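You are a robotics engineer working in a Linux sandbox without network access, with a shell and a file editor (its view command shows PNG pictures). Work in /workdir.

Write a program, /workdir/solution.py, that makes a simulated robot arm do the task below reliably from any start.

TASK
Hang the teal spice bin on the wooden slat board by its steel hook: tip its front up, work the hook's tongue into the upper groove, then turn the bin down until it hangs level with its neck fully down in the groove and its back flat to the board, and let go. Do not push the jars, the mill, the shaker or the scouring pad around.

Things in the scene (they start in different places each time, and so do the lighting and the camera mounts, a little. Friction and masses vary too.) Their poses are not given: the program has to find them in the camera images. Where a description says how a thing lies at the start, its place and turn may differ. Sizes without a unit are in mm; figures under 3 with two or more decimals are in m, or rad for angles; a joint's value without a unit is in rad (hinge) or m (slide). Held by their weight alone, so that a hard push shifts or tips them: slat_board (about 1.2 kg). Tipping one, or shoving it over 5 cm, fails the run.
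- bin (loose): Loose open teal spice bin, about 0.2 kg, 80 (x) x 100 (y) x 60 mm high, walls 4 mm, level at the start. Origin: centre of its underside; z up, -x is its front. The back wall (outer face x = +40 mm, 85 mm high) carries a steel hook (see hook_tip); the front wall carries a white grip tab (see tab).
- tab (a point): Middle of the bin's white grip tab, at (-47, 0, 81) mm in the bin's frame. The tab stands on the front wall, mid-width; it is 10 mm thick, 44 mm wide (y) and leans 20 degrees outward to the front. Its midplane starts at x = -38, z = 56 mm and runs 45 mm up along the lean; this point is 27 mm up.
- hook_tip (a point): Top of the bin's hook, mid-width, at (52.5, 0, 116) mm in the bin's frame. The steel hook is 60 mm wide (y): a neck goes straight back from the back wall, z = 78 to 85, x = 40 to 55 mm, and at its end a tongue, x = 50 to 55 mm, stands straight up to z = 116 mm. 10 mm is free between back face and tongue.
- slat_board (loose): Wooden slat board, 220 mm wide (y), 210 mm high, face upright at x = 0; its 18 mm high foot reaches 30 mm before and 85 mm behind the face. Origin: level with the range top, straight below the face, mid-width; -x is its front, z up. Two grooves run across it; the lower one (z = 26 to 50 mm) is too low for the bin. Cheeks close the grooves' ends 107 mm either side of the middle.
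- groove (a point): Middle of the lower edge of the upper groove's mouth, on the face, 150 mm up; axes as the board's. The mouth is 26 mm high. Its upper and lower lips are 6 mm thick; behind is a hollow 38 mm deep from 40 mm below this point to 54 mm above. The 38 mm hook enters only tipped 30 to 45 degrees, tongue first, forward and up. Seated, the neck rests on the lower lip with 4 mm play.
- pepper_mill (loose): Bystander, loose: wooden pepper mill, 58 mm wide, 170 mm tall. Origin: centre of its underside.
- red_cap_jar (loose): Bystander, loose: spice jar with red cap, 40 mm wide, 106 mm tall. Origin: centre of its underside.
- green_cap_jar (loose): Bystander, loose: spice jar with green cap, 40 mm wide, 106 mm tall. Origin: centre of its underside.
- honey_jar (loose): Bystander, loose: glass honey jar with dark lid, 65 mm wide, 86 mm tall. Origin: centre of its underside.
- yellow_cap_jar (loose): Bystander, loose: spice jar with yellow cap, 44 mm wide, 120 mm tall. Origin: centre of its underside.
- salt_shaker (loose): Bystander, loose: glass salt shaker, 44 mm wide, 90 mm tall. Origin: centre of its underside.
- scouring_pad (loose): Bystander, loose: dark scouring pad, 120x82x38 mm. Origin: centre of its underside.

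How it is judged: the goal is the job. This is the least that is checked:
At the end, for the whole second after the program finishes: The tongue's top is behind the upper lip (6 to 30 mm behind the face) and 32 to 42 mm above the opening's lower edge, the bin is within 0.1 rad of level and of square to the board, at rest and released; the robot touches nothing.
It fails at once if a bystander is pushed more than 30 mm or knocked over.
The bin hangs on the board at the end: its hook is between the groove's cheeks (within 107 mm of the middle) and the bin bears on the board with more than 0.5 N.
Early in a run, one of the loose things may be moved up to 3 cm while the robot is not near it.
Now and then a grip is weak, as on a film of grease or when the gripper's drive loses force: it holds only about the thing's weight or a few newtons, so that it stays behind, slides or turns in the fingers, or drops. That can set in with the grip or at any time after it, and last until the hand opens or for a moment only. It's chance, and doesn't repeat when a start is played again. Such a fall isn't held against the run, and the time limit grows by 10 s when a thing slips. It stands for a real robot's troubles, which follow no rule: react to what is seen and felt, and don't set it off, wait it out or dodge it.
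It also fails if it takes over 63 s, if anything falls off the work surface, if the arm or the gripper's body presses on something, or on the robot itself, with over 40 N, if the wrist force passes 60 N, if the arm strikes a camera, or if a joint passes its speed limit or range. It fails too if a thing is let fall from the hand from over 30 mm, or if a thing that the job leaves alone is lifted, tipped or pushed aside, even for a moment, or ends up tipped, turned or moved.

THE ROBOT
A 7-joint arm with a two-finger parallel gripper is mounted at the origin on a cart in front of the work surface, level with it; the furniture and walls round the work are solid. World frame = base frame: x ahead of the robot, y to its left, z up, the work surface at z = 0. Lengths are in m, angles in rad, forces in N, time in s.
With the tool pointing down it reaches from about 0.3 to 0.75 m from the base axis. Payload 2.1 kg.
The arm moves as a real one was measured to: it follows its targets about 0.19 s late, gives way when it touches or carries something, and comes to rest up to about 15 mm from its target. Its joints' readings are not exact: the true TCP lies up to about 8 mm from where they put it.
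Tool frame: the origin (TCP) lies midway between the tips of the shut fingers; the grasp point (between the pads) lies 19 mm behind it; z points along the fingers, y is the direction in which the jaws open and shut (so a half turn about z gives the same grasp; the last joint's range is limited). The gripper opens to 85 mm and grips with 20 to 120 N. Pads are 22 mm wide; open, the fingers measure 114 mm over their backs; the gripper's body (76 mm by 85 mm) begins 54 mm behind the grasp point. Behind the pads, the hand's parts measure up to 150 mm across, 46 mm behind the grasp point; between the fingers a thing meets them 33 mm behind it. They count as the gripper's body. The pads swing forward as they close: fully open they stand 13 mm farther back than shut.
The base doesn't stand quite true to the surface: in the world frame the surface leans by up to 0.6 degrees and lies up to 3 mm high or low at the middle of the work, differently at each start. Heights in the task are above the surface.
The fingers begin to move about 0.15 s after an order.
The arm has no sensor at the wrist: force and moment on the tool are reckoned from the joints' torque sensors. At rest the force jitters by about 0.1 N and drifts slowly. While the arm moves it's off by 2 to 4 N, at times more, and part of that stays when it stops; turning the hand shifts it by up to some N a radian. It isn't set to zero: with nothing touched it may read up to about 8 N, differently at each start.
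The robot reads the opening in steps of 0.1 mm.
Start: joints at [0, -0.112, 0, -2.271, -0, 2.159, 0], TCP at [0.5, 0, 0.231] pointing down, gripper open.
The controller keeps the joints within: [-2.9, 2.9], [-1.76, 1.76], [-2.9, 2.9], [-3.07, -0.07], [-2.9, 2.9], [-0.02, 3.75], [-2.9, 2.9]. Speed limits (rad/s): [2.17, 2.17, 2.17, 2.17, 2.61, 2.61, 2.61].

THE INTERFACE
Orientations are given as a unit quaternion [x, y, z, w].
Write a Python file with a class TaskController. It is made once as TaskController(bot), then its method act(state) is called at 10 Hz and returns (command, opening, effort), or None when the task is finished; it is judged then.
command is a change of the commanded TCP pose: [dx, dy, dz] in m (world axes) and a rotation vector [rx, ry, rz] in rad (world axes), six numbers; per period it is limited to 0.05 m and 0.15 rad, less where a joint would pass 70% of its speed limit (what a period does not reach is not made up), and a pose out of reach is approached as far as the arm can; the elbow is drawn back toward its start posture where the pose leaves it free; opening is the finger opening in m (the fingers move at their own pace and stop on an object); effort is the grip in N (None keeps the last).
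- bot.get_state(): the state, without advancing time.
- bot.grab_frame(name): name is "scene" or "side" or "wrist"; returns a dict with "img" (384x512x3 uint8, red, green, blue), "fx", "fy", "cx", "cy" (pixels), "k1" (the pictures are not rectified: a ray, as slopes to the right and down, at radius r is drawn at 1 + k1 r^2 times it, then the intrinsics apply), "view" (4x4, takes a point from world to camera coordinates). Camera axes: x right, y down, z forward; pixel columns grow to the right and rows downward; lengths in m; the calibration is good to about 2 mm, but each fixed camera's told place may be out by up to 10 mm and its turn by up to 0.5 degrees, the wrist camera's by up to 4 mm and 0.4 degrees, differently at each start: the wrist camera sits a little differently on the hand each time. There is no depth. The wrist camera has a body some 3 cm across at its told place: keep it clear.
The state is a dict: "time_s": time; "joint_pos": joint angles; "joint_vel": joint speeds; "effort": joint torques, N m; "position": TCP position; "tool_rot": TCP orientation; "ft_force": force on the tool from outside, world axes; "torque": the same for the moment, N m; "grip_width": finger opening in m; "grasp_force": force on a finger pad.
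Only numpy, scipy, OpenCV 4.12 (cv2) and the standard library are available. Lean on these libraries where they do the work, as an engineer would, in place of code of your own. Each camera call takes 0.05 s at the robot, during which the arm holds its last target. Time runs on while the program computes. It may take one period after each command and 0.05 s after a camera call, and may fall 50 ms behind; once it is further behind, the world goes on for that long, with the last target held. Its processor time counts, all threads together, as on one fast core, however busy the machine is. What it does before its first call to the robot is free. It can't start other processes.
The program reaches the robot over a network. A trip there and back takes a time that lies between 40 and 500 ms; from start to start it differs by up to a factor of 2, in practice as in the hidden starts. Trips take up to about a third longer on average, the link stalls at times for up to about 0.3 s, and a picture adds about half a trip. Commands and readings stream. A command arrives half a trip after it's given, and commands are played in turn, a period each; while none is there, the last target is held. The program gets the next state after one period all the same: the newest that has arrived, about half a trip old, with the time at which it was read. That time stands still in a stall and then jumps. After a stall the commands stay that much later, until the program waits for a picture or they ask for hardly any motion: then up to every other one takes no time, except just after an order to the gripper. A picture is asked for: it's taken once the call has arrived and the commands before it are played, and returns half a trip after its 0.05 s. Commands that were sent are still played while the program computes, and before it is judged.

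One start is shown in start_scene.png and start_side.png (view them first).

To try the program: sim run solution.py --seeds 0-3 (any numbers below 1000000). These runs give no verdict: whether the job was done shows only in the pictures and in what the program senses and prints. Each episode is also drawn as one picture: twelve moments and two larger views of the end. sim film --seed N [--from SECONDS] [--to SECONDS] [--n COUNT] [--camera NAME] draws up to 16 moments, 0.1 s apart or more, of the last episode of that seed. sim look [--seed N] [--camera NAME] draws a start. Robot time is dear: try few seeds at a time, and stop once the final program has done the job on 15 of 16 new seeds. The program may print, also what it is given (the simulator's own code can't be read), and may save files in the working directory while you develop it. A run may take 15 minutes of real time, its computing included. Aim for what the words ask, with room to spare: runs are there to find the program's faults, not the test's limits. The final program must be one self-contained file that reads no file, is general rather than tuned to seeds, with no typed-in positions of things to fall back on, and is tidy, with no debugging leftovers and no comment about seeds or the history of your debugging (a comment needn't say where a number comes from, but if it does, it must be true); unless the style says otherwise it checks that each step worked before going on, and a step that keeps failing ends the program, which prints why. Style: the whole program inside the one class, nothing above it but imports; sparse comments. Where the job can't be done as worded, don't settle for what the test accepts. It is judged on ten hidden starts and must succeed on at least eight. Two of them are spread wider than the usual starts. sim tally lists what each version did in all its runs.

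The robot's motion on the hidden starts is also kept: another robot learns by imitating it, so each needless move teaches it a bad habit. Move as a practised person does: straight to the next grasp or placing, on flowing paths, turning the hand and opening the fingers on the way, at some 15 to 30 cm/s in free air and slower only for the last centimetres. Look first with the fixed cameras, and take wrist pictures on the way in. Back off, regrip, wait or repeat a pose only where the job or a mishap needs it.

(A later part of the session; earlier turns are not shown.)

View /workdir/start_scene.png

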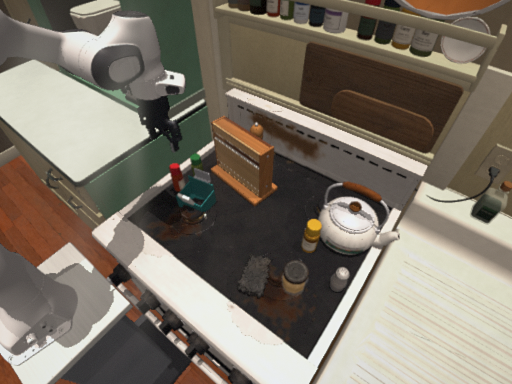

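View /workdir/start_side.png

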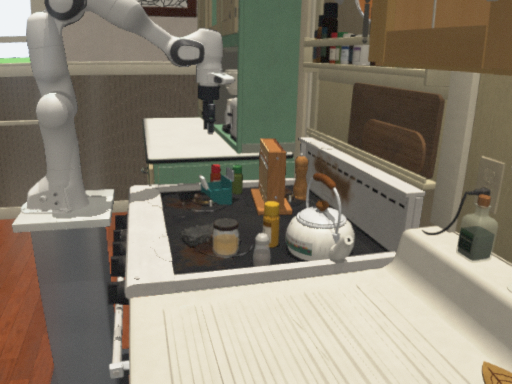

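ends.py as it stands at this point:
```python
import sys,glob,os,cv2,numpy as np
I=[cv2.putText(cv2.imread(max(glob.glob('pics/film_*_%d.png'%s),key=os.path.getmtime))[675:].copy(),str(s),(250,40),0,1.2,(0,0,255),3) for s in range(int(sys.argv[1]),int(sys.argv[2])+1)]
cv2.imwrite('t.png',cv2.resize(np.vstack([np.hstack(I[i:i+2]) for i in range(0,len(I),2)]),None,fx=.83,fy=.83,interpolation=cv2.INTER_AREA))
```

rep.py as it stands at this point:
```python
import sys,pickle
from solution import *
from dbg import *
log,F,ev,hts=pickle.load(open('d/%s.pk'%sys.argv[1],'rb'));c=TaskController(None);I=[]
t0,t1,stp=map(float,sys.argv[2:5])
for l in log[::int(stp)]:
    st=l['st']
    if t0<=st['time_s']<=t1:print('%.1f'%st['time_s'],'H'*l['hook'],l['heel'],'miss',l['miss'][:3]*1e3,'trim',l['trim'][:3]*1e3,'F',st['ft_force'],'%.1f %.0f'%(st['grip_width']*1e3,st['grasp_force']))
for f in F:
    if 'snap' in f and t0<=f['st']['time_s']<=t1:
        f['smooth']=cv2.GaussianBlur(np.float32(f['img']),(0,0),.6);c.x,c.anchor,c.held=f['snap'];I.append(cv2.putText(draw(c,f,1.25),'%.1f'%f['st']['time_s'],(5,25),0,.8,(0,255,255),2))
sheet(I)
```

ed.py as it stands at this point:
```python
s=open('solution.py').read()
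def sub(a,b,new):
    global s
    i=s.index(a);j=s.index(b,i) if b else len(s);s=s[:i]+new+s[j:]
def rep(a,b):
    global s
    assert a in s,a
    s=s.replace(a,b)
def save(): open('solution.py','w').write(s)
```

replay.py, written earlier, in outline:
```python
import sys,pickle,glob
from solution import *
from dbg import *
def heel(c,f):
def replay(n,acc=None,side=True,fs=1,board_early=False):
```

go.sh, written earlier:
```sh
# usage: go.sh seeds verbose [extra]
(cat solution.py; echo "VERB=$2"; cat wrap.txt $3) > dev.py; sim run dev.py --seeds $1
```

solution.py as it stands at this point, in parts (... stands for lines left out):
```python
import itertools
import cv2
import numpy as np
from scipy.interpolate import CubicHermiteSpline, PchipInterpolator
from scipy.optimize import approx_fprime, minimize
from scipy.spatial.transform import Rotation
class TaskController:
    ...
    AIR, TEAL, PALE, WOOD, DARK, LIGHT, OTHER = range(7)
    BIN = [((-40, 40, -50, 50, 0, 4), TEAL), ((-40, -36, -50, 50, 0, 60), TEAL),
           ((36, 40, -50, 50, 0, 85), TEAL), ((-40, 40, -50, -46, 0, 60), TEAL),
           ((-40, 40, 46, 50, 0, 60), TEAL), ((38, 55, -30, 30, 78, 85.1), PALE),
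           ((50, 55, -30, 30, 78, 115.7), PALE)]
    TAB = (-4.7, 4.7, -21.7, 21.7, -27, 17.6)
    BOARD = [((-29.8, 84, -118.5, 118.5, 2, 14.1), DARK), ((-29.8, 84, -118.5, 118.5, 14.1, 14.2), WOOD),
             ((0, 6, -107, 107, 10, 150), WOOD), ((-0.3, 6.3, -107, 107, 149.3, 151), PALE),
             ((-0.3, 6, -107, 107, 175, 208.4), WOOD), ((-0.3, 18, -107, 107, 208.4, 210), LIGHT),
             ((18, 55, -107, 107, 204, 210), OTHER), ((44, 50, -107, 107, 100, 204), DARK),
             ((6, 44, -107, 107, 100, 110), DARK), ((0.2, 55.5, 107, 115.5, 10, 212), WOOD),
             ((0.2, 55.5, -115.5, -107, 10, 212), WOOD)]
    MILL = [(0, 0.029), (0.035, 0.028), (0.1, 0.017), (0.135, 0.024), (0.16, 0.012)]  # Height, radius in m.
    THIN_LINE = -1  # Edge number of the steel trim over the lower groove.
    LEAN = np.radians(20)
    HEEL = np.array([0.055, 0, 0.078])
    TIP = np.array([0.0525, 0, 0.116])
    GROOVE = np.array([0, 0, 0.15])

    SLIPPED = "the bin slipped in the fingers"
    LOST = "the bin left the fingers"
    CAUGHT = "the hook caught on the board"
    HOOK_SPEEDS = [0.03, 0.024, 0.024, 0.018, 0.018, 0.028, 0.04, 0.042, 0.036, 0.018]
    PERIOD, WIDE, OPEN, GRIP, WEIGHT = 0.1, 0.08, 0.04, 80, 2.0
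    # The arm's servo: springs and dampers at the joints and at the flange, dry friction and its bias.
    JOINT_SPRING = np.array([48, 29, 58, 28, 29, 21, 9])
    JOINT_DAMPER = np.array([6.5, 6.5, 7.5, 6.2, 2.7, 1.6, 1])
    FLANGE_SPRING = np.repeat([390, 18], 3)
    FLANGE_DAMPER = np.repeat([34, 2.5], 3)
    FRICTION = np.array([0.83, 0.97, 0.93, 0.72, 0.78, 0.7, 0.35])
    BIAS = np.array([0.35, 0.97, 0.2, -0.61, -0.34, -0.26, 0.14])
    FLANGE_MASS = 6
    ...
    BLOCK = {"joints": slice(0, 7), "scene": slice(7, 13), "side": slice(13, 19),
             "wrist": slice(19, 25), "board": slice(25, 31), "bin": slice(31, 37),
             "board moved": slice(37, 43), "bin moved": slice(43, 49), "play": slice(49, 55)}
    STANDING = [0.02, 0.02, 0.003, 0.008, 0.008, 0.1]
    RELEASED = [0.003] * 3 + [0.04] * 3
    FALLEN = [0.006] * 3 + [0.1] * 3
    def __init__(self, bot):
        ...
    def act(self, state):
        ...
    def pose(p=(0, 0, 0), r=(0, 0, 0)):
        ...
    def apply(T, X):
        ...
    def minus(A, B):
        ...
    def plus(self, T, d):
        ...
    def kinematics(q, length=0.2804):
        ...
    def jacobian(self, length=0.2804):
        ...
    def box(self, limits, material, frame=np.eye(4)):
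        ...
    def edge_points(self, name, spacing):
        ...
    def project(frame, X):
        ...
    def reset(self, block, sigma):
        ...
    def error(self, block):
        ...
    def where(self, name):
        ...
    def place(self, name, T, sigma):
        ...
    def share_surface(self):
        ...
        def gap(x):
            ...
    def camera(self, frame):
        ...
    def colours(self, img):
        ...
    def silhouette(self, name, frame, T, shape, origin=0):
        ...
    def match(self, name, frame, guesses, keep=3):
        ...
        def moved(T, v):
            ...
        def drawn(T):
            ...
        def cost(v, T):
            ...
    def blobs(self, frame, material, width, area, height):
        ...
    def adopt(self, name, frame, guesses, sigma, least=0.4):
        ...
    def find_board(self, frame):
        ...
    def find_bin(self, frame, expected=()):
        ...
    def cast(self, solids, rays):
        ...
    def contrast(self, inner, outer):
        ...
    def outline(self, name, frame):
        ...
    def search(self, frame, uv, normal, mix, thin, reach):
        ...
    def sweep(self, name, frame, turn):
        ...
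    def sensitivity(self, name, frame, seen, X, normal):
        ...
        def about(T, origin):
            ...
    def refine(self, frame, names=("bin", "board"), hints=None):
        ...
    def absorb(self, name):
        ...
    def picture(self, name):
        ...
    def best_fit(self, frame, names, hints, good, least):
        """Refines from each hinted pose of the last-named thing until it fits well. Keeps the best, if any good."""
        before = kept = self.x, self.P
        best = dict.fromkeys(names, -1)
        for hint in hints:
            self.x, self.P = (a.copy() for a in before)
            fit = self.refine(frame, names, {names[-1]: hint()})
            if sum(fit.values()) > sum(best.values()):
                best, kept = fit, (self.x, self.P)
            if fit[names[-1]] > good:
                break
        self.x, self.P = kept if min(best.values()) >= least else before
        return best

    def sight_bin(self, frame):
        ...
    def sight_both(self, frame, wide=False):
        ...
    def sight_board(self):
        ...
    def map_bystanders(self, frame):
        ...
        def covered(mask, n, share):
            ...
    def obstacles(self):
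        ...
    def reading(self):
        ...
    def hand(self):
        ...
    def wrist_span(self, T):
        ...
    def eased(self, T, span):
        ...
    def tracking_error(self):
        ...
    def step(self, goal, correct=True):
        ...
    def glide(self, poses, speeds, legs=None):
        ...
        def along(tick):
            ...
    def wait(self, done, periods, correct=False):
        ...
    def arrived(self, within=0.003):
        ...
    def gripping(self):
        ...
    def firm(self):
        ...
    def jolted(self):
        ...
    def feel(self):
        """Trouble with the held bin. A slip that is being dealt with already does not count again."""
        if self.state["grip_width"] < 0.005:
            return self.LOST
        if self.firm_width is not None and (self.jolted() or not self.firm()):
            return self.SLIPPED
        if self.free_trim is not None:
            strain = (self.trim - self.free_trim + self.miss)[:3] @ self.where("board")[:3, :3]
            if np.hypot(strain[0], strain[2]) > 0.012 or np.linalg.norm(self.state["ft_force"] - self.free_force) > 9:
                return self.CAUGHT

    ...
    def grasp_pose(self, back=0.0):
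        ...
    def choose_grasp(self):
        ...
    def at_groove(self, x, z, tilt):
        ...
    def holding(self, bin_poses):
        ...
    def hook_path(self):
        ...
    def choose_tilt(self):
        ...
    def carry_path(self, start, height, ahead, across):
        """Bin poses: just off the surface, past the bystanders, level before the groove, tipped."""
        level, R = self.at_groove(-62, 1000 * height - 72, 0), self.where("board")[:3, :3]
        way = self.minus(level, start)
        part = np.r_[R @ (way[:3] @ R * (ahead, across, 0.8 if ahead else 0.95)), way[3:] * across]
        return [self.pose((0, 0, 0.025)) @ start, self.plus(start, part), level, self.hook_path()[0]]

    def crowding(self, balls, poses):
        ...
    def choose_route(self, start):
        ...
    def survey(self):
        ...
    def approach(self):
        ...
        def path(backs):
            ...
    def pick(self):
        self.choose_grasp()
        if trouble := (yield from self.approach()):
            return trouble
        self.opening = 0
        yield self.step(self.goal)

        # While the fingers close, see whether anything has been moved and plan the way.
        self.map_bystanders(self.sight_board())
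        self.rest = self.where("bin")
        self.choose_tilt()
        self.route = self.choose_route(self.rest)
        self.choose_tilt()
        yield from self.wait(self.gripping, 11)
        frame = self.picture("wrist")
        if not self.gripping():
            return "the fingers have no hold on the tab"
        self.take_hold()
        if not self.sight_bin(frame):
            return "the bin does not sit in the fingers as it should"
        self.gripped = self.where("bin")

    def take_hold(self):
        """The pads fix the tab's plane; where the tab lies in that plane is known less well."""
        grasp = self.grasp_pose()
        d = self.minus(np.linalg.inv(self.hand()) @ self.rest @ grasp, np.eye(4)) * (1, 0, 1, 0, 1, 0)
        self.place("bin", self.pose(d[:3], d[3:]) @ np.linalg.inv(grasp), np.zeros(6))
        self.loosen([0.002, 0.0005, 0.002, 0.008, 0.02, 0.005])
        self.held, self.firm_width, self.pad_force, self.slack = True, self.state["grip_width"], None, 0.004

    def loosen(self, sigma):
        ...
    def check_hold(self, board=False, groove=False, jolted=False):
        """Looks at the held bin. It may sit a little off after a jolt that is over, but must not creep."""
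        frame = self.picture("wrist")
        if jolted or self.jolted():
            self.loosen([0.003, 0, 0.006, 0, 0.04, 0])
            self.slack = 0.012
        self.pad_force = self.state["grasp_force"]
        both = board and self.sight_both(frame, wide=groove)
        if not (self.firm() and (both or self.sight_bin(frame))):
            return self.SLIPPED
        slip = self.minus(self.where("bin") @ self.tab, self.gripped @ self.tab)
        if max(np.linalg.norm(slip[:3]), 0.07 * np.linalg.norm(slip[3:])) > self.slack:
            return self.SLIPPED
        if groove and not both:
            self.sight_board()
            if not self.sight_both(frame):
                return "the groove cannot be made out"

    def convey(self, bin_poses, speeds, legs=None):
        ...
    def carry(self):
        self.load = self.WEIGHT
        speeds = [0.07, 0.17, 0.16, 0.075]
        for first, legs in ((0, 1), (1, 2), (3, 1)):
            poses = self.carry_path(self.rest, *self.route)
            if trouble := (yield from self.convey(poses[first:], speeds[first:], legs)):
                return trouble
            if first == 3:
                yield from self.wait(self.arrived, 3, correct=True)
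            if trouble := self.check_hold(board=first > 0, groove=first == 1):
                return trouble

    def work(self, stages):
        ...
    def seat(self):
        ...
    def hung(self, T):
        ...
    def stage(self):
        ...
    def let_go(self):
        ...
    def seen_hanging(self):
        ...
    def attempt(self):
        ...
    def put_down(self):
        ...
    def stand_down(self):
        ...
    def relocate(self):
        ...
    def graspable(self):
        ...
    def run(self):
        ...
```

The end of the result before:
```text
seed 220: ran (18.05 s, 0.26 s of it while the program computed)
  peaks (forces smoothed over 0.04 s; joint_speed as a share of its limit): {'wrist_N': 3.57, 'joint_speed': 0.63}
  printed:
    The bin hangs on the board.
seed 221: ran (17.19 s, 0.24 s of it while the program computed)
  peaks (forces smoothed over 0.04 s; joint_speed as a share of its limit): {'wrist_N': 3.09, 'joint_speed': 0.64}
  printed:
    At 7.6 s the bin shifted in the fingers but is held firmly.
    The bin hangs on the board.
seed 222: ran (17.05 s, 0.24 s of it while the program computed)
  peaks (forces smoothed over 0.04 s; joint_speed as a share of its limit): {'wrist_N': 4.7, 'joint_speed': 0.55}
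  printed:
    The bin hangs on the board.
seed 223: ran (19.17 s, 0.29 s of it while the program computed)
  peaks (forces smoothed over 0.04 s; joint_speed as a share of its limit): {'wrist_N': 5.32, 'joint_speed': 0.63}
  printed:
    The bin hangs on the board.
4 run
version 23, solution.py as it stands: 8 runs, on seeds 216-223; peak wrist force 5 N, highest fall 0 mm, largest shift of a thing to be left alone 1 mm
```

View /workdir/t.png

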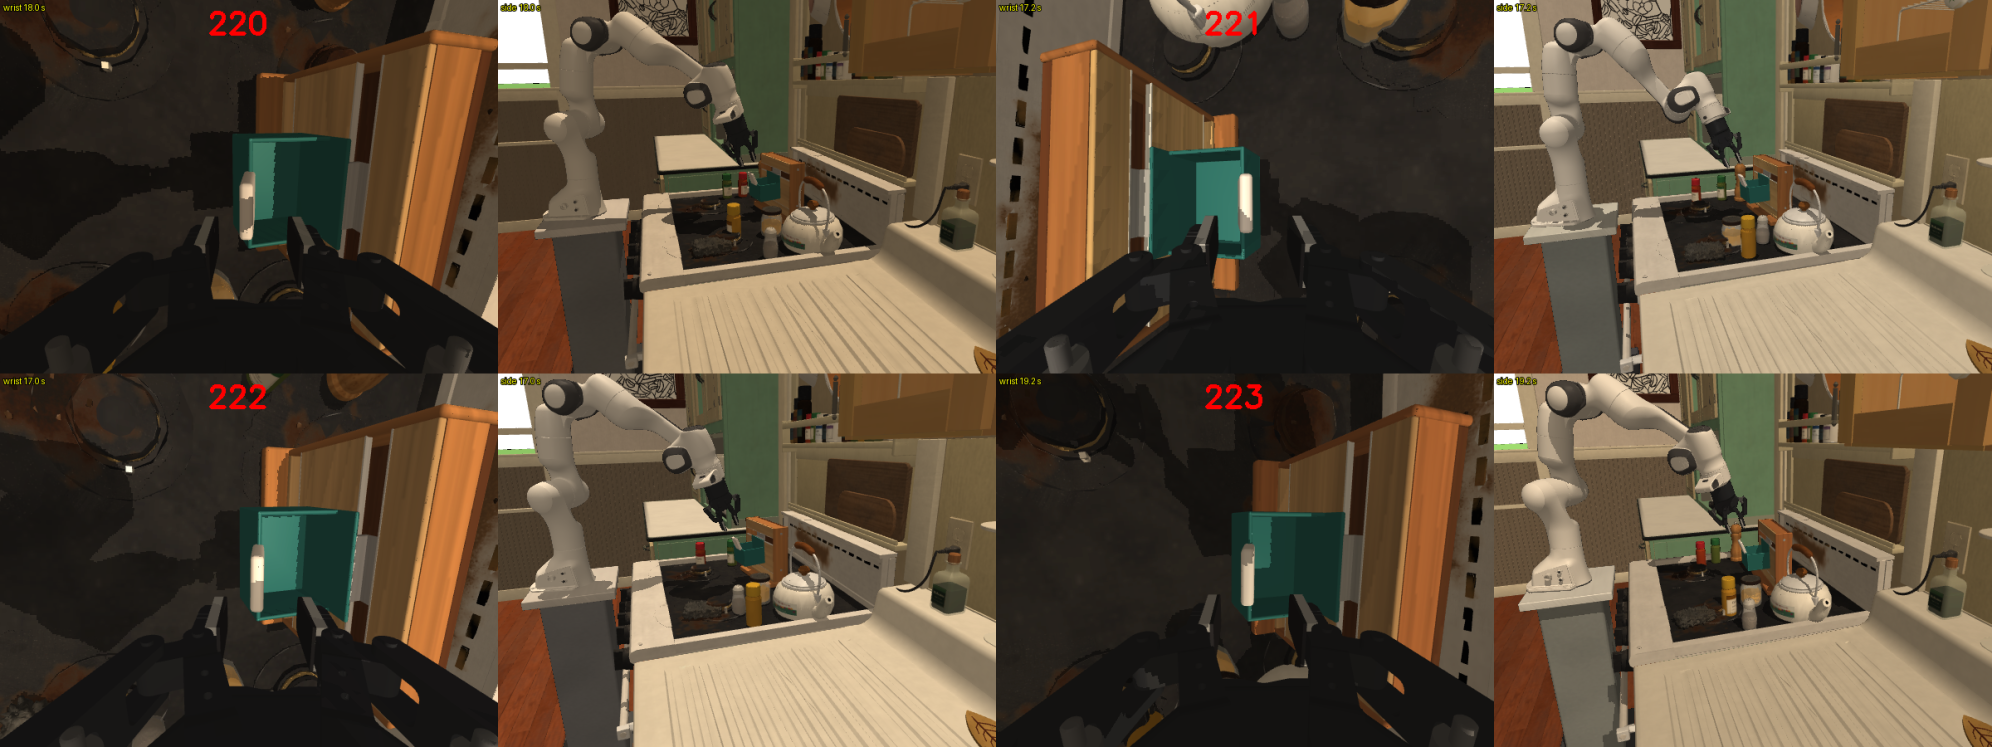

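```bash
cd /workdir && sim run solution.py --seeds 224-227 | grep -v drawn; sim tally | tail -1; python3 ends.py 224 227
```

View /workdir/t.png

```text
seed 224: ran (25.44 s, 1.48 s of it while the program computed)
  peaks (forces smoothed over 0.04 s; joint_speed as a share of its limit): {'wrist_N': 26.79, 'joint_speed': 0.67}
  printed:
    At 5.0 s the bin slipped in the fingers.
    At 10.7 s the bin slipped in the fingers.
    At 16.6 s the bin slipped in the fingers.
    At 21.7 s the bin slipped in the fingers.
    Giving up after four tries: the bin slipped in the fingers.
seed 225: ran (17.22 s, 0.24 s of it while the program computed)
  peaks (forces smoothed over 0.04 s; joint_speed as a share of its limit): {'wrist_N': 3.57, 'joint_speed': 0.66}
  printed:
    The bin hangs on the board.
seed 226: ran (17.46 s, 0.23 s of it while the program computed)
  peaks (forces smoothed over 0.04 s; joint_speed as a share of its limit): {'wrist_N': 5.01, 'joint_speed': 0.65}
  printed:
    The bin hangs on the board.
seed 227: ran (16.87 s, 0.29 s of it while the program computed)
  peaks (forces smoothed over 0.04 s; joint_speed as a share of its limit): {'wrist_N': 4.49, 'joint_speed': 0.66}
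  printed:
    The bin hangs on the board.
4 run
version 23, solution.py as it stands: 12 runs, on seeds 216-227; peak wrist force 27 N, highest fall 0 mm, largest shift of a thing to be left alone 1 mm
```

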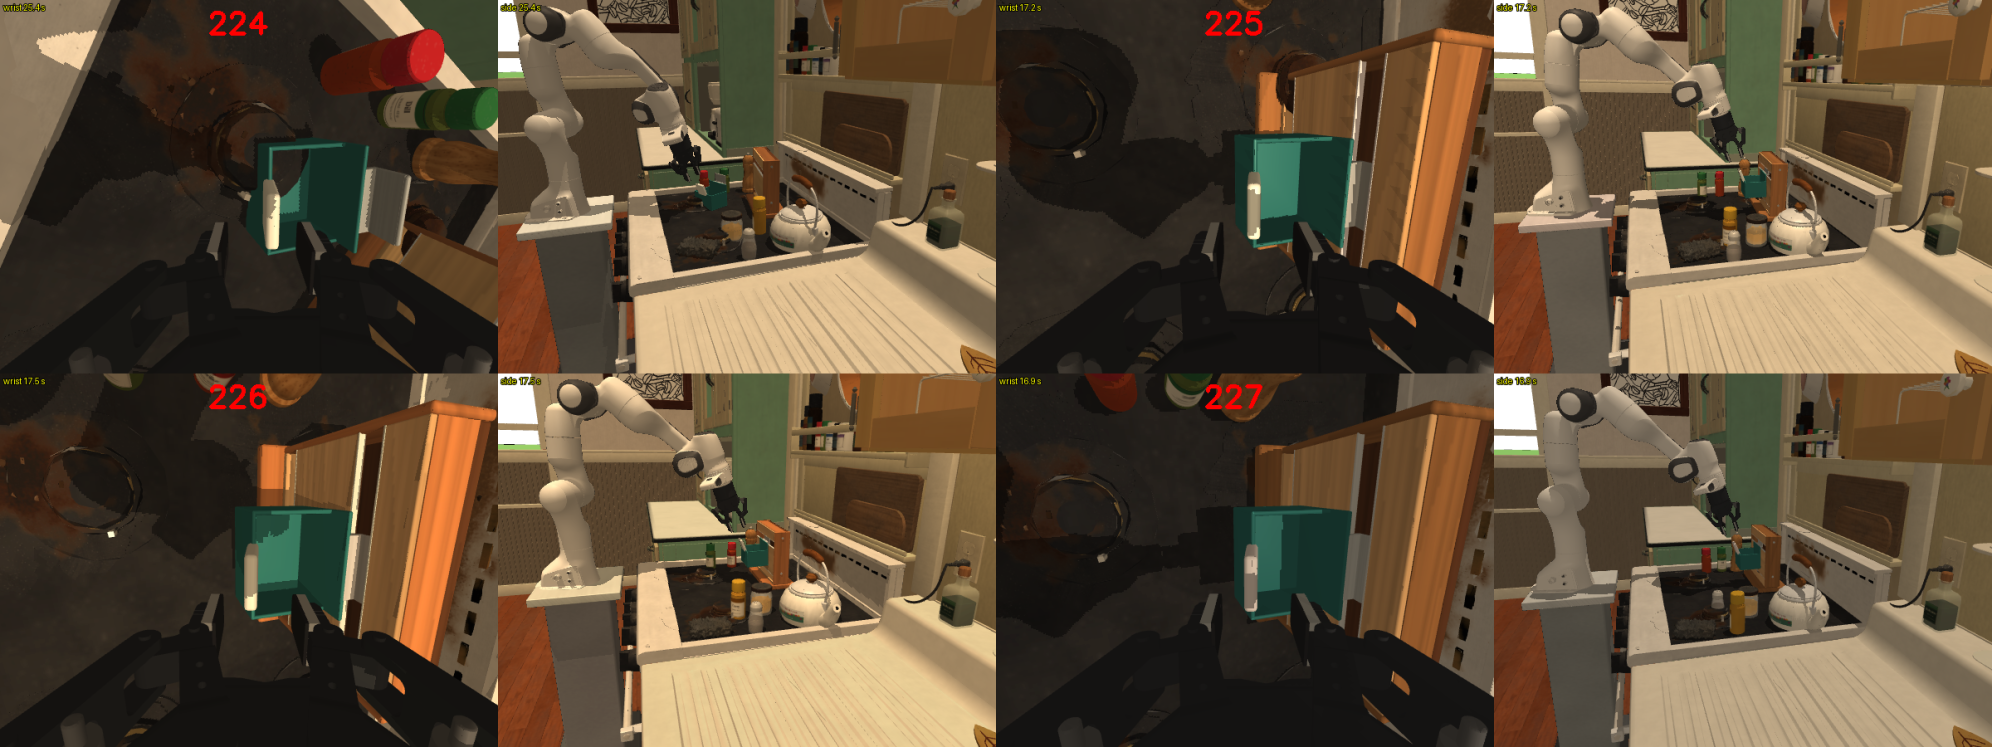

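```bash
cd /workdir && export OMP_NUM_THREADS=1; cat > f.txt <<'E'
    def fault(s, r): return None if s.state['time_s'] > 11.5 and not (s.held and s.heel()[2] > -35) and s.heel()[2] < -35 else r
E
sh go.sh 224 1 f.txt | tee o.txt; n=$(grep -o 'r[0-9]* end' o.txt | cut -d' ' -f1); python3 rep.py $n 3 7 1; python3 rep.py $n 0 12 1000 > /dev/null
```

View /workdir/t.png

```text
seed 224: ran (12.97 s, 0.47 s of it while the program computed)
  peaks (forces smoothed over 0.04 s; joint_speed as a share of its limit): {'wrist_N': 7.14, 'joint_speed': 0.69}
  printed:
    0.3 scene {'bin': 0.88} heel [0. 0. 0. 0. 0. 0.] 
    0.3 scene {'bin': 0.89} heel [0. 0. 0. 0. 0. 0.] 
    0.3 scene {'board': 0.8} heel [-142.7  100.6  -73.     0.     0.4   38.2] 
    0.3 scene {'board': 0.8} heel [-142.3  100.8  -73.5   -0.     0.3   38.2] 
    0.3 wrist {'bin': 0.46} heel [-141.2  102.3  -75.9   -0.6    0.6   38. ] 
    0.3 wrist {'bin': 0.87} heel [-141.7  101.6  -74.8   -0.3    0.2   37.8] 
    1.9 wrist {'bin': 0.72} heel [-141.4  101.6  -74.9   -0.4    0.2   37.9] 
    1.9 wrist {'bin': 0.72} heel [-141.4  101.7  -74.9   -0.4    0.2   37.9] 
    2.9 wrist {'bin': 0.69} heel [-141.3  101.8  -75.1   -0.5    0.2   38. ] 
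    2.9 wrist {'bin': 0.71} heel [-141.3  101.8  -75.1   -0.5    0.2   38. ] 
    4.0 scene {'board': 0.8} heel [-141.2  101.9  -75.3   -0.5    0.2   38. ] 
    4.0 scene {'board': 0.8} heel [-141.2  101.9  -75.3   -0.5    0.2   38. ] 
    4.7 wrist {'bin': 0.53} heel [-139.3  105.   -75.4    0.8   -1.6   40.7] 
    4.7 wrist {'bin': 0.57} heel [-140.9  103.8  -75.1    0.2   -0.2   38.8] 
    4.7 wrist {'bin': 0.6} heel [-140.7  103.5  -73.8    0.7   -4.    36.7] 
    4.7 wrist {'bin': 0.6} heel [-140.9  103.9  -74.2    0.5   -2.3   38.7] 
    5.3 wrist {'bin': 0.86} heel [-141.8  106.   -52.4   -0.7    1.    40.4] slip [ 3.1  0.2 -1.8 -0.7 -0.8 -1.8]
    6.3 wrist {'bin': 0.99, 'board': 0.86} heel [-68.5  -8.9  26.9   0.1   4.3  -1.6] slip [ 3.2 -1.2 -7.7 -4.1 -0.8 -1.2]
    At 6.3 s the bin slipped in the fingers.
    6.5 wrist {'bin': 1.0, 'board': 0.86} heel [-61.4 -10.8  20.6   0.4   4.7  -2.1] slip [ 3.3 -1.5 -7.6 -4.2 -0.8 -1.2]
    9.2 wrist {'bin': 0.99} heel [-73.   -1.1 -73.7  -0.1   0.7   0.3] 
    9.2 wrist {'bin': 0.98} heel [-73.   -1.1 -73.7  -0.1   0.7   0.3] 
    9.8 wrist {'bin': 0.99} heel [-73.1  -1.1 -73.4  -0.1   0.6   0.3] 
    10.9 scene {'board': 0.87} heel [-73.   -0.9 -73.4  -0.1   0.7   0.3] 
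    11.6 wrist {'bin': 1.0} heel [-73.2  -1.  -72.4  -0.2   0.3   0.4] slip [ 4.  -0.1 -4.7 -4.1 -0.6 -1. ]
    r54842 end [-73.2  -1.  -72.4  -0.2   0.3   0.4] tilt 43 turn -90 roll 0 above False spot 0.0 (0.1, 0.3, 0.3) board [ 685.8 -194.9   -0.5]
    cam [2.8 1.  0.5 2.3 0.4 0.8] joints [  0.9   0.4   0.8  -3.9   4.  -11.5  -3. ]
seed 224 drawn, picture: /workdir/pics/film_67_224.png
1 run
3.0  [-141.3  101.8  -75.1   -0.5    0.2   38. ] miss [-2.3  1.4  3.7] trim [ 0.5 -1.  -0.4] F [0.7 3.2 1.1] 80.1 0
3.1  [-141.3  101.8  -75.1   -0.5    0.2   38. ] miss [-1.5  1.6 -0.1] trim [ 0.4 -0.8 -0.4] F [0.3 2.7 1.3] 80.1 0
3.2  [-141.3  101.8  -75.1   -0.5    0.2   38. ] miss [-2.3  1.8 -0.5] trim [ 0.1 -0.6 -0.4] F [0.2 2.5 1.4] 80.1 0
3.4  [-141.3  101.8  -75.1   -0.5    0.2   38. ] miss [-2.7  0.7 -0.7] trim [-0.3 -0.5 -0.5] F [-0.3  2.4  1.6] 80.1 0
3.4  [-141.3  101.8  -75.1   -0.5    0.2   38. ] miss [-2.1 -0.6 -1.8] trim [-0.6 -0.6 -0.8] F [-0.   3.7  1.6] 80.1 0
3.5  [-141.3  101.8  -75.1   -0.5    0.2   38. ] miss [-1.6 -1.5 -1.2] trim [-0.8 -0.8 -1. ] F [0.  2.7 1.3] 80.1 0
3.6  [-141.3  101.8  -75.1   -0.5    0.2   38. ] miss [-0.9 -1.2 -0.7] trim [-1.  -1.  -1.1] F [0.5 2.8 1.2] 80.1 0
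3.7  [-141.2  101.9  -75.3   -0.5    0.2   38. ] miss [-0.9 -1.2 -0.7] trim [-1.  -1.  -1.1] F [0.7 2.5 1. ] 80.1 0
4.2  [-141.2  101.9  -75.3   -0.5    0.2   38. ] miss [1.  4.2 1.4] trim [-1.  -1.  -1.1] F [0.3 2.7 1. ] 46.6 0
4.2  [-141.2  101.9  -75.3   -0.5    0.2   38. ] miss [0.9 3.8 1.4] trim [-1.  -1.  -1.1] F [0.3 2.1 0.7] 30.9 0
4.3  [-141.2  101.9  -75.3   -0.5    0.2   38. ] miss [0.7 3.  1.5] trim [-1.  -1.  -1.1] F [0.5 1.4 0.6] 15.4 0
4.5  [-140.7  103.5  -73.8    0.7   -4.    36.7] miss [0.7 3.  1.5] trim [-1.  -1.  -1.1] F [-0.5  0.6  0.6] 9.0 78
4.8  [-140.7  103.5  -73.8    0.7   -4.    36.7] miss [0.3 1.7 1.4] trim [-0.9 -0.8 -1. ] F [-0.6  1.1  2.5] 9.0 78
4.9  [-140.7  103.5  -73.7    0.7   -4.    36.7] miss [0.3 1.8 1.4] trim [-0.9 -0.7 -0.9] F [-0.1  1.  -0.2] 9.0 78
5.0  [-140.6  103.6  -73.7    0.3   -3.5   37.2] miss [-0.6  1.2  3.1] trim [-1.  -0.6 -0.6] F [-0.6  1.5 -3.6] 9.0 78
5.1  [-141.8  106.   -52.4   -0.7    1.    40.4] miss [-0.6  1.2  3.1] trim [-1.  -0.6 -0.6] F [-0.2  2.6 -3.3] 9.0 78
5.4  [-142.   104.4  -42.9   -0.6    1.1   40.3] miss [ 0.5 -3.7 -1. ] trim [-1.  -0.7 -0.6] F [ 0.   1.9 -2.6] 9.0 78
5.5  [-141.8  102.7  -38.7   -0.5    1.    40.1] miss [ 1.3 -2.8 -1.1] trim [-0.9 -0.7 -0.7] F [-0.5  1.8 -3.6] 9.0 78
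5.6  [-137.5   97.3  -32.7   -0.5    0.9   37.9] miss [ 0.6 -1.  -0.9] trim [-0.9 -0.8 -0.7] F [-0.3  1.9 -4.7] 9.0 78
5.7  [-128.5   87.9  -16.8   -0.5    0.6   33.7] miss [ 1.1 -1.4  7.2] trim [-0.9 -0.8 -0.6] F [-0.2  3.6 -4.2] 9.0 78
5.8  [-117.9   74.9    1.8   -0.6    0.    28.4] miss [ 1.7 -0.5  5. ] trim [-0.9 -0.8 -0.5] F [-0.3  2.4 -1.1] 9.0 78
5.9  [-106.9   56.1   15.4   -0.6   -0.    21.2] miss [ 3.   1.2 -1.8] trim [-0.8 -0.8 -0.6] F [ 0.3  3.3 -0.5] 9.0 78
6.0  [-98.3  37.1  19.5  -0.3   0.4  14.1] miss [ 6.6  0.8 -0.9] trim [-0.5 -0.7 -0.6] F [-0.6  2.8 -3.4] 9.0 78
6.1  [-61.4 -10.8  20.6   0.4   4.7  -2.1] miss [ 6.6  0.8 -0.9] trim [-0.5 -0.7 -0.6] F [-1.3  2.3 -1. ] 9.0 78
6.7  [-61.1 -11.4  19.6   0.4   4.7  -2.2] miss [-4.3  4.1  3.7] trim [-0.6 -0.6 -0.5] F [-0.1  2.6 -1.3] 9.0 78
6.8  [-61.  -11.5  19.7   0.4   4.7  -2.2] miss [-4.3  4.6  2.3] trim [-0.7 -0.5 -0.5] F [ 0.3  2.  -0.9] 9.0 78
6.8  [-63.9  -7.   15.2   0.6   4.3  -1.4] miss [-2.4  2.7  0.7] trim [-0.8 -0.4 -0.4] F [2.2 0.3 1.5] 9.0 78
7.0  [-71.6   1.8   0.2   1.3   2.8  -0.1] miss [ 1.  -3.6 -0.3] trim [-0.7 -0.6 -0.5] F [0.5 0.7 1.4] 9.0 78
```

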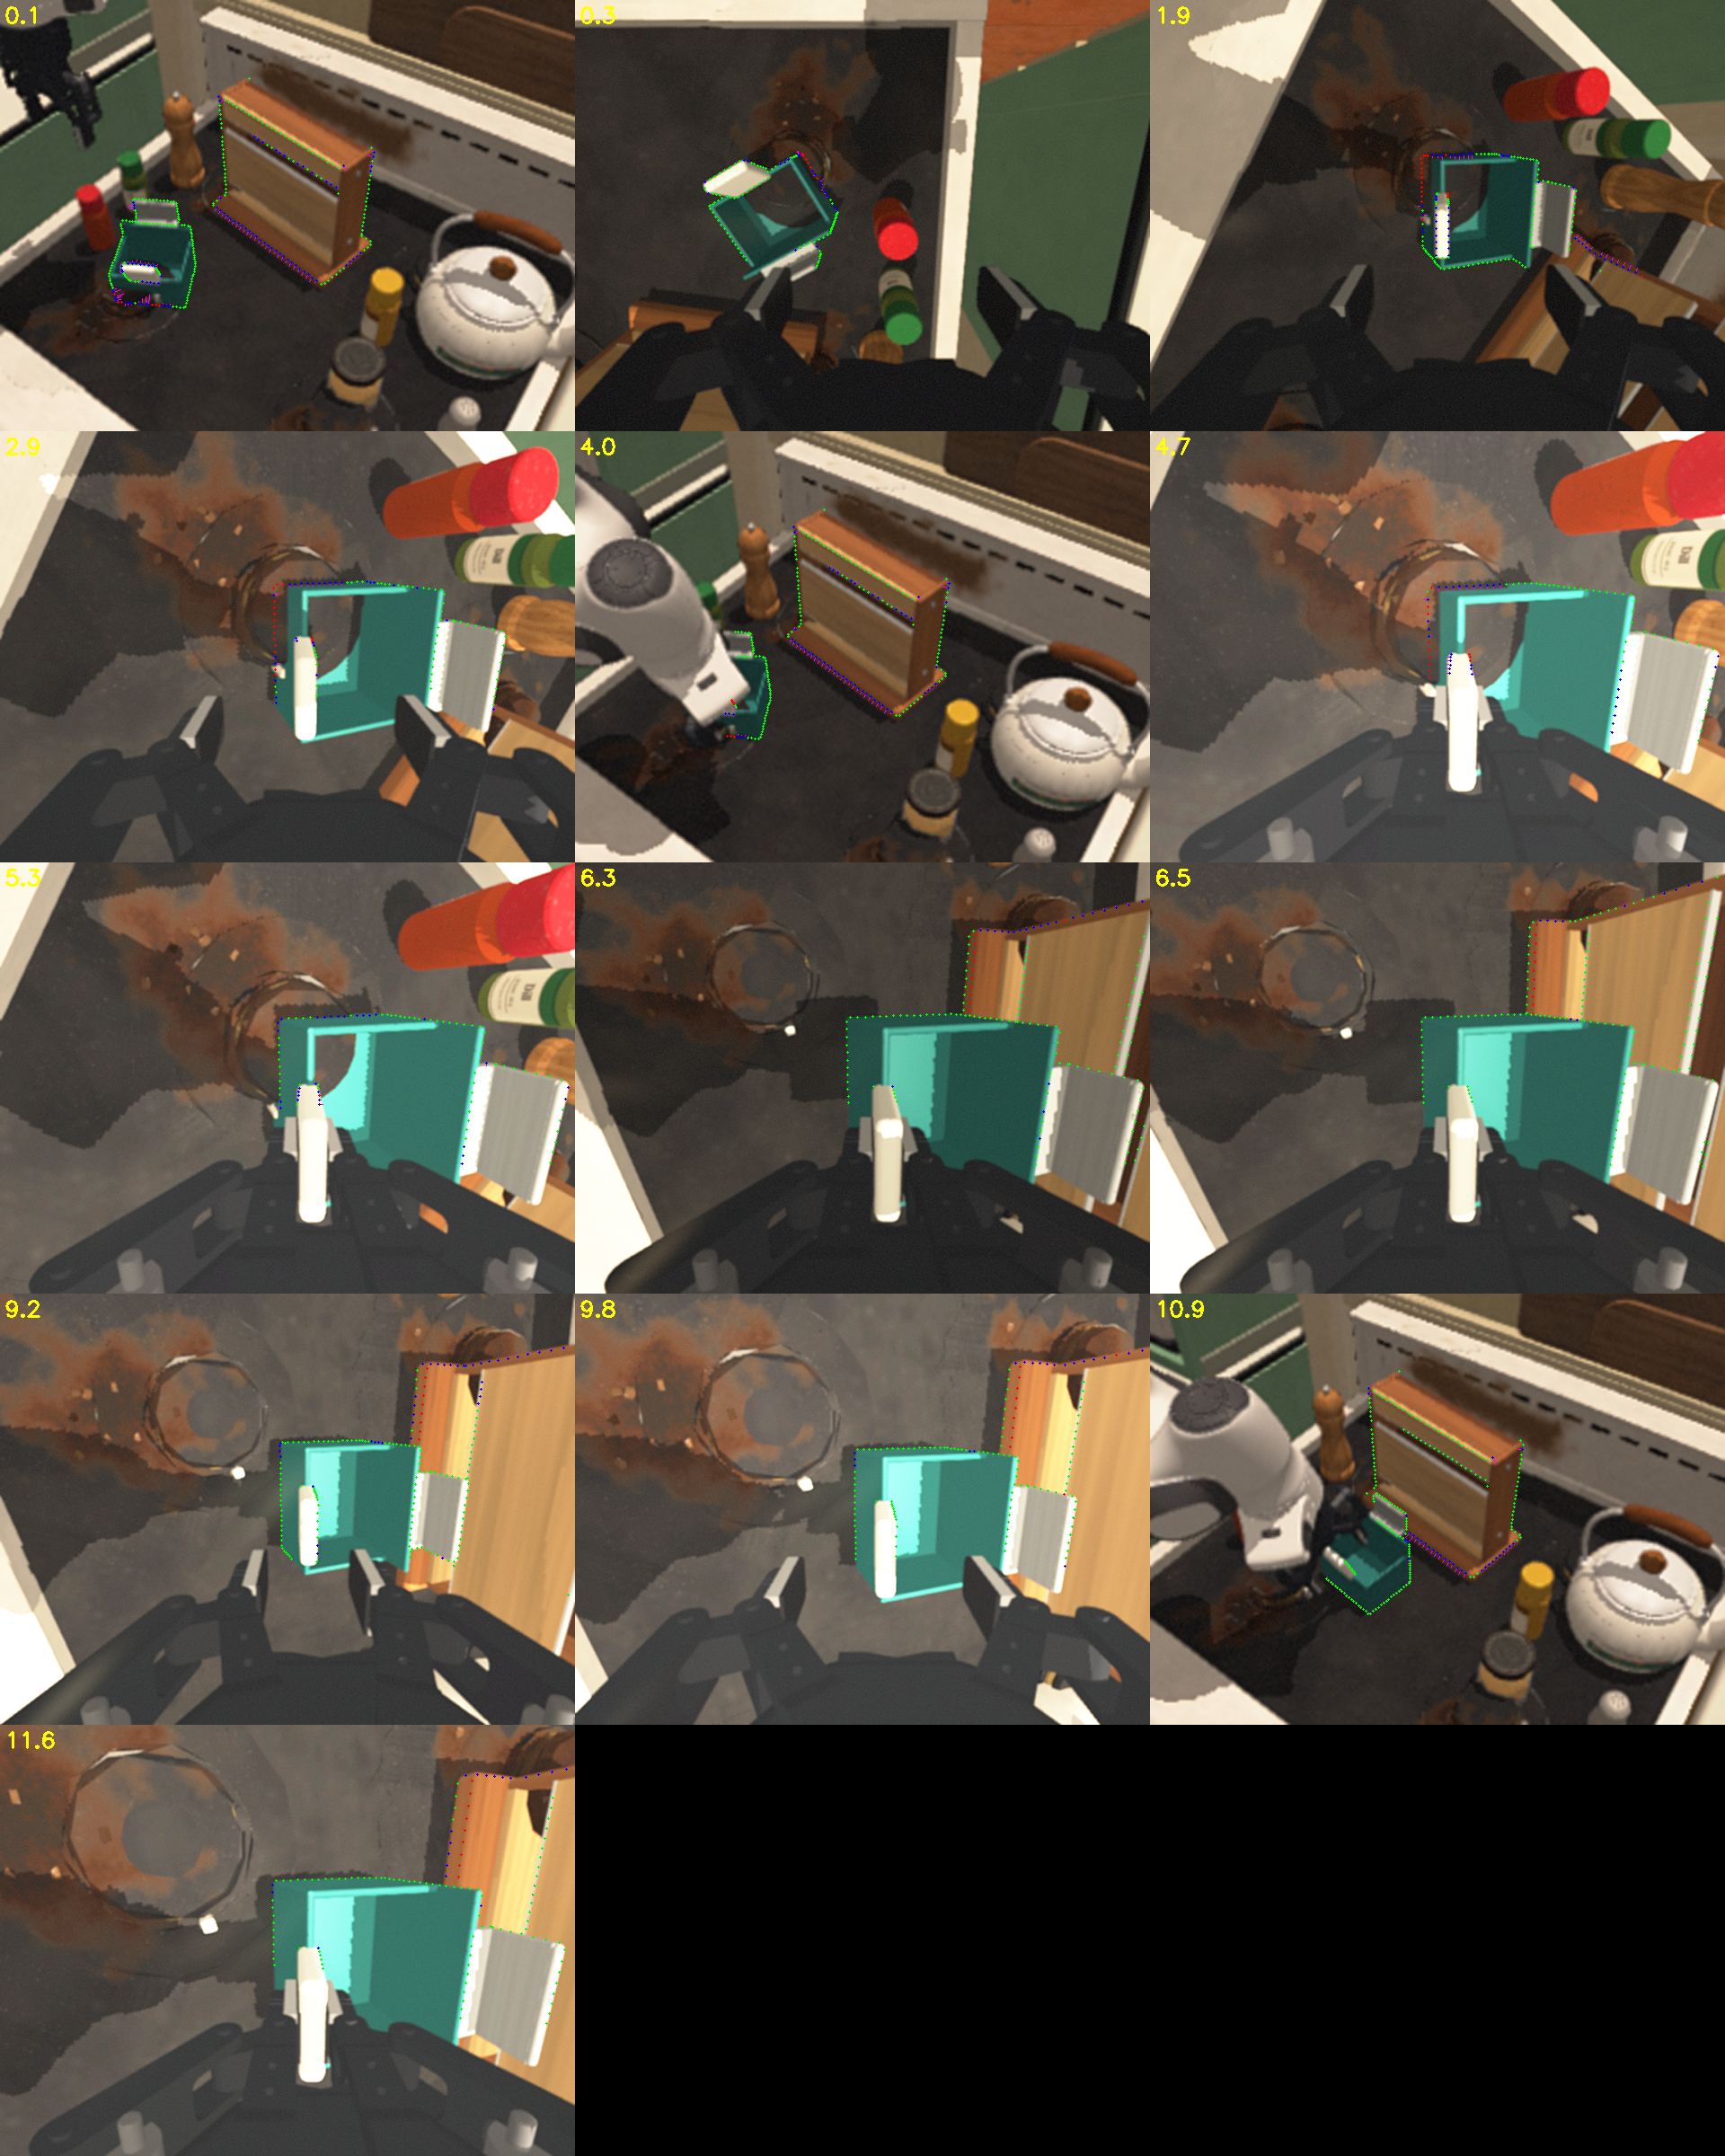

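```bash
cd /workdir && export OMP_NUM_THREADS=1; python3 - <<'E'
from ed import *
sub("        yield from self.wait(self.gripping, 11)","    def take_hold",'''        if not (yield from self.wait(self.gripping, 12)):
            return "the fingers have no hold on the tab"
        self.take_hold()

''')
rep('''        self.held, self.firm_width, self.pad_force, self.slack = True, self.state["grip_width"], None, 0.004
''','''        self.held, self.firm_width, self.pad_force = True, self.state["grip_width"], None
        self.gripped, self.slack = self.where("bin"), 0.008
''')
rep('''            return self.SLIPPED
        if groove and not both:''','''            return self.SLIPPED
        if self.slack == 0.008:
            self.gripped, self.slack = self.where("bin"), 0.005
        if groove and not both:''')
rep("self.gripped, self.slack = self.where(\"bin\"), 0.008","self.gripped, self.slack = self.where(\"bin\"), self.SLACK_UNSEEN")
rep("if self.slack == 0.008:","if self.slack == self.SLACK_UNSEEN:")
rep("self.where(\"bin\"), 0.005\n","self.where(\"bin\"), self.SLACK_SEEN\n")
rep("self.slack = 0.012","self.slack = self.SLACK_JOLTED")
rep("    HOOK_SPEEDS =","    SLACK_SEEN, SLACK_UNSEEN, SLACK_JOLTED = 0.005, 0.008, 0.012  # How far the tab may be off its place in the hand.\n    HOOK_SPEEDS =")
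rep("self.pose((0, 0, 0.025)) @ start","self.pose((0, 0, 0.042)) @ start")
rep("speeds = [0.07, 0.17, 0.16, 0.075]","speeds = [0.08, 0.17, 0.16, 0.075]")
rep("if sum(fit.values()) > sum(best.values()):","if sum(fit.values()) > sum(best.values()) + 0.04:")
save()
E
cat > t11.py <<'E'
import sys,pickle,glob
from solution import *
from replay import heel
np.set_printoptions(precision=1,suppress=True,linewidth=200)
def prep(c,f): f['smooth']=cv2.GaussianBlur(np.float32(f['img']),(0,0),.6);f['colours']=c.colours(f['img'])
for n in sorted(glob.glob('d/r*.pk')):
    log,F,ev,_=pickle.load(open(n,'rb'))
    c=TaskController(None);[prep(c,f) for f in F]
    W=[f for f in F if f['name']=='wrist' and 'snap' in f];k=[f['snap'][2] for f in W].index(True)
    c.state=F[0]['st'];c.find_bin(F[0]) or c.find_bin(F[1]);c.find_board(F[0]);c.share_surface();c.map_bystanders(F[0])
    for f in W[:k]: c.sight_bin(f)
    f=[f for f in F if f['name']=='scene'][1];c.picture=lambda n:f;c.state=f['st'];c.sight_board()
    c.rest=c.where('bin');c.hand_turn,c.hand_roll=[l for l in log if l['held']][0]['grasp'];c.state=W[k]['st'];c.take_hold();R=[]
    for j,f in enumerate(W[k+1:k+4]):
        g=c.gripped;r=c.check_hold(j>0,False);R.append(c.minus(c.where('bin')@c.tab,g@c.tab)*np.repeat([1e3,57.3],3))
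        if r: R.append(r);break
    else:
        f=W[k+4];R.append('seat %s'%heel(c,f))
    print(n[2:8],*R)
E
python3 t11.py
```

```text
r54842 [-0.1 -0.7  4.4  3.3 -0.2 -0.9] [-0.1 -1.  -5.9 -3.1  0.1  0.7] the bin slipped in the fingers
r55762 [-0.3  0.  -0.2  0.2  0.5  0.2] [ 0.8  0.2 -0.7 -0.1  0.2  0. ] [ 1.   0.2 -0.4 -0.1  0.1 -0. ] seat [ 7.9  6.1 37.4]
r55963 [-0.3 -0.1 -0.5  0.3 -0.2 -0. ] [-0.2 -0.   0.2  0.   0.1  0. ] [ 0.4 -0.1  0.7  0.1  0.1 -0. ] seat [13.5  0.9 -0.5]
r56018 [0.2 0.1 0.3 0.2 0.  0.1] [ 0.5 -0.2 -0.2  0.  -0.  -0. ] [ 0.7 -0.2  0.1  0.1  0.  -0.1] seat [13.8  0.4 -1. ]
r56043 [-1.3 -0.1 -1.  -0.1  0.1 -0. ] [-0.2 -0.2 -0.4 -0.1  0.   0. ] [ 0.  -0.3 -0.2 -0.   0.1  0. ] seat [13.5 -0.1  0.2]
r56353 [-0.7  0.   0.   0.3  0.1  0.1] [ 0.7 -0.1 -0.2  0.   0.2  0. ] [ 0.9 -0.1  0.9  0.   0.1 -0. ] seat [13.4  0.7 -0.2]
r56491 [-0.6  0.2  2.3  0.5 -0.2 -0. ] [-3.8 -1.  12.   3.8  0.5 -0.5] the bin slipped in the fingers
r56617 [-0.9 -0.   0.   0.2  0.3 -0. ] [ 0.7 -0.1 -0.2 -0.   0.2 -0. ] [ 0.7 -0.1 -0.2 -0.   0.2 -0. ] the bin slipped in the fingers
r56626 [-0.8 -0.2  0.  -0.1  0.1  0. ] [-0.1 -0.1 -0.1 -0.   0.2  0. ] [ 0.2 -0.1  0.4  0.   0.3  0. ] seat [13.5 -0.4  0.1]
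r56666 [ 0.3  0.   0.2  0.7 -0.1 -0.2] [ 0.5 -0.2 -0.  -0.1 -0.  -0. ] [ 0.2 -0.4 -1.3 -0.   0.  -0.1] seat [13.  -1.  -0.8]
r56671 [-0.   0.1 -0.4  0.1  0.   0. ] [0. 0. 0. 0. 0. 0.] the bin slipped in the fingers
r56733 [-0.5  0.2 -0.9  0.1 -0.   0. ] [ 1.5  0.2 -1.  -0.   0.2 -0. ] [ 1.2 -0.1 -2.5  0.   0.2 -0. ] seat [11.7  1.8 -0.1]
r56836 [-1.   0.  -0.5  0.2  0.1  0.3] [ 1.4 -0.1 -0.   0.  -0.1 -0.1] [ 1.4 -0.1 -0.  -0.  -0.2 -0.2] seat [-13.3  -5.7  43.3]
r56908 [-0.3 -0.1 -1.   0.5  0.3  0. ] [ 0.2  0.  -0.1 -0.   0.2 -0. ] [ 0.8  0.2  0.1 -0.   0.3 -0. ] seat [12.6  5.2  0. ]
r56978 [-0.9 -0.   0.3  0.5  0.3  0.2] [ 0.3 -0.1  0.1  0.   0.  -0. ] [ 0.2 -0.1  0.2 -0.  -0.  -0.1] seat [ 6.4  3.  36.1]
r57016 [ 0.4 -0.   4.1 -0.6 -0.   0.1] [ 7.4  0.5 30.7  0.3  0.6 -0. ] the bin slipped in the fingers
r57043 [-0.4 -0.1 -0.5  0.2  0.1  0.1] [-0.2  0.   2.8 -0.1 -0.2  0. ] [-0.1 -0.2  2.8  0.1 -0.1 -0.1] seat [-31.   -0.4  44. ]
r57254 [ 0.1 -0.  -0.4  0.5  0.1 -0.2] [-0.   0.  -0.2  0.1  0.1  0. ] [-0.1 -0.1 -0.9  0.   0.1 -0. ] seat [11.2  0.9  0.1]
r57596 [-0.2 -0.   0.3  0.4  0.3  0.2] [-0.3 -0.  -0.6  0.1  0.3  0. ] [-0.1 -0.1  0.   0.1  0.2  0. ] seat [12.8  1.  -1.3]
r57956 [-1.6  0.  -0.5  0.3 -0.1  0.1] [ 1.   0.1 -0.4  0.   0.1 -0. ] [ 1.2  0.  -0.4  0.   0.1 -0.1] seat [-61.5  48.9  20.9]
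```

```bash
cd /workdir && export OMP_NUM_THREADS=1; sh go.sh 224 1; awk 'length>120' solution.py
```

```text
seed 224: ran (22.17 s, 0.64 s of it while the program computed)
  peaks (forces smoothed over 0.04 s; joint_speed as a share of its limit): {'wrist_N': 3.51, 'joint_speed': 0.65}
  printed:
    0.3 scene {'bin': 0.88} heel [0. 0. 0. 0. 0. 0.] 
    0.3 scene {'bin': 0.89} heel [0. 0. 0. 0. 0. 0.] 
    0.3 scene {'board': 0.8} heel [-142.7  100.6  -73.     0.     0.4   38.2] 
    0.3 scene {'board': 0.8} heel [-142.3  100.8  -73.5   -0.     0.3   38.2] 
    0.3 wrist {'bin': 0.46} heel [-141.2  102.3  -75.9   -0.6    0.6   38. ] 
    0.3 wrist {'bin': 0.87} heel [-141.7  101.6  -74.8   -0.3    0.2   37.8] 
    1.9 wrist {'bin': 0.71} heel [-141.4  101.7  -74.9   -0.4    0.2   37.9] 
    1.9 wrist {'bin': 0.72} heel [-141.4  101.7  -74.9   -0.4    0.2   37.9] 
    2.9 wrist {'bin': 0.71} heel [-141.3  101.8  -75.1   -0.5    0.2   38. ] 
    2.9 wrist {'bin': 0.69} heel [-141.3  101.8  -75.1   -0.5    0.2   38. ] 
    4.0 scene {'board': 0.8} heel [-141.1  101.9  -75.3   -0.5    0.2   38. ] 
    4.0 scene {'board': 0.8} heel [-141.1  101.9  -75.3   -0.5    0.2   38. ] 
    At 5.0 s the bin slipped in the fingers.
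    5.2 wrist {'bin': 0.35, 'board': 0.0} heel [-140.1  106.4  -37.1   -4.    -1.9   36.2] slip [-8.4  0.1  0.3  0.   3.7  0.3]
    5.2 wrist {'bin': 0.35, 'board': 0.0} heel [-140.1  106.4  -37.1   -4.    -1.9   36.2] slip [-8.4  0.1  0.3  0.   3.7  0.3]
    5.2 wrist {'bin': 0.35, 'board': 0.0} heel [-140.1  106.4  -37.1   -4.    -1.9   36.2] slip [-8.4  0.1  0.3  0.   3.7  0.3]
    5.2 wrist {'bin': 0.35} heel [-140.1  106.4  -37.1   -4.    -1.9   36.2] slip [-8.4  0.1  0.3  0.   3.7  0.3]
    5.2 wrist {'bin': 0.43} heel [-135.   108.7  -50.9   -3.4   -1.8   36.4] slip [-7.3 -0.  15.   0.1  3.2  0.3]
    5.2 wrist {'bin': 0.46} heel [-132.9  109.9  -53.5   -2.7   -3.2   36.5] slip [-7.   0.3 21.1  1.5  3.   0.3]
    5.2 wrist {'bin': 0.67} heel [-130.2  110.8  -65.6   -1.9    0.3   36.9] slip [-5.5 -0.6 27.4 -1.4  1.1  0.5]
    7.0 wrist {'bin': 0.62} heel [-121.5  118.8  -63.9    0.4   -5.9   37. ] 
    7.0 wrist {'bin': 0.78} heel [-116.3  122.4  -72.     0.    -0.6   38.4] 
    7.0 wrist {'bin': 0.8} heel [-116.   121.8  -72.2   -0.1    0.7   38.5] 
    7.0 wrist {'bin': 0.83} heel [-114.7  123.2  -74.3   -0.     0.8   38.7] 
    7.0 wrist {'bin': 0.0} heel [12.  0.  0.  0. -2. -0.] 
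    7.0 wrist {'bin': 0.0} heel [12.  0.  0.  0. -2. -0.] 
    7.0 wrist {'bin': 0.23} heel [-137.9  105.5  -83.    -3.    -1.7   35.3] 
    7.0 wrist {'bin': 0.25} heel [-136.3  107.1  -83.5   -4.    -3.3   37.2] 
    7.5 wrist {'bin': 0.8} heel [-114.6  123.2  -74.4   -0.1    0.7   38.7] 
    8.5 wrist {'bin': 0.75} heel [-114.4  123.3  -74.1   -0.1    0.6   38.7] 
    9.5 scene {'board': 0.8} heel [-114.3  123.4  -74.3   -0.1    0.6   38.7] 
    9.5 scene {'board': 0.8} heel [-114.3  123.4  -74.3   -0.1    0.6   38.7] 
    10.7 wrist {'bin': 0.99} heel [-110.6  128.3  -29.2   -0.4   -0.3   38.9] slip [-1.2 -0.3 -0.1  0.5  0.4 -0.1]
    11.7 wrist {'bin': 1.0, 'board': 0.88} heel [-70.   -4.8  24.7  -0.2   1.5  -0.2] slip [ 1.1 -0.1 -0.  -0.1  0.1 -0.1]
    13.4 wrist {'bin': 1.0, 'board': 1.0} heel [-42.6   1.7 -22.6   0.7  43.6   1.3] slip [ 1.3 -0.1  0.6 -0.2  0.1 -0.1]
    19.4 wrist {'bin': 0.99, 'board': 0.84} heel [13.6 -1.9 -0.4 -0.5  0.   0.1] slip [ 1.3 -0.2  0.6 -0.2  0.1 -0.1]
    20.8 wrist {'bin': 0.83, 'board': 0.69} heel [12.6 -3.7 -0.8 -0.3 -1.9 -0.4] 
    20.8 wrist {'bin': 0.83, 'board': 0.7} heel [12.6 -3.7 -0.7 -0.3 -1.9 -0.4] 
    20.8 wrist {'bin': 0.83, 'board': 0.69} heel [12.6 -3.7 -0.7 -0.3 -1.9 -0.4] 
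    The bin hangs on the board.
    r54842 end [12.6 -3.7 -0.8 -0.3 -1.9 -0.4] tilt 43 turn -90 roll 0 above False spot 0.0 (0.1, 0.3, 0.3) board [ 685.7 -194.1   -0.1]
      strain 7.1 Fx -2.3 seat [13.5 -0.9  1.9 -0.5 -0.2  0. ] pics 16
    cam [ 3.1  1.2  2.   3.9 -3.5  3.7] joints [  1.4   1.1  -0.3  -3.9   3.9 -13.   -3.1]
seed 224 drawn, picture: /workdir/pics/film_68_224.png
1 run
```

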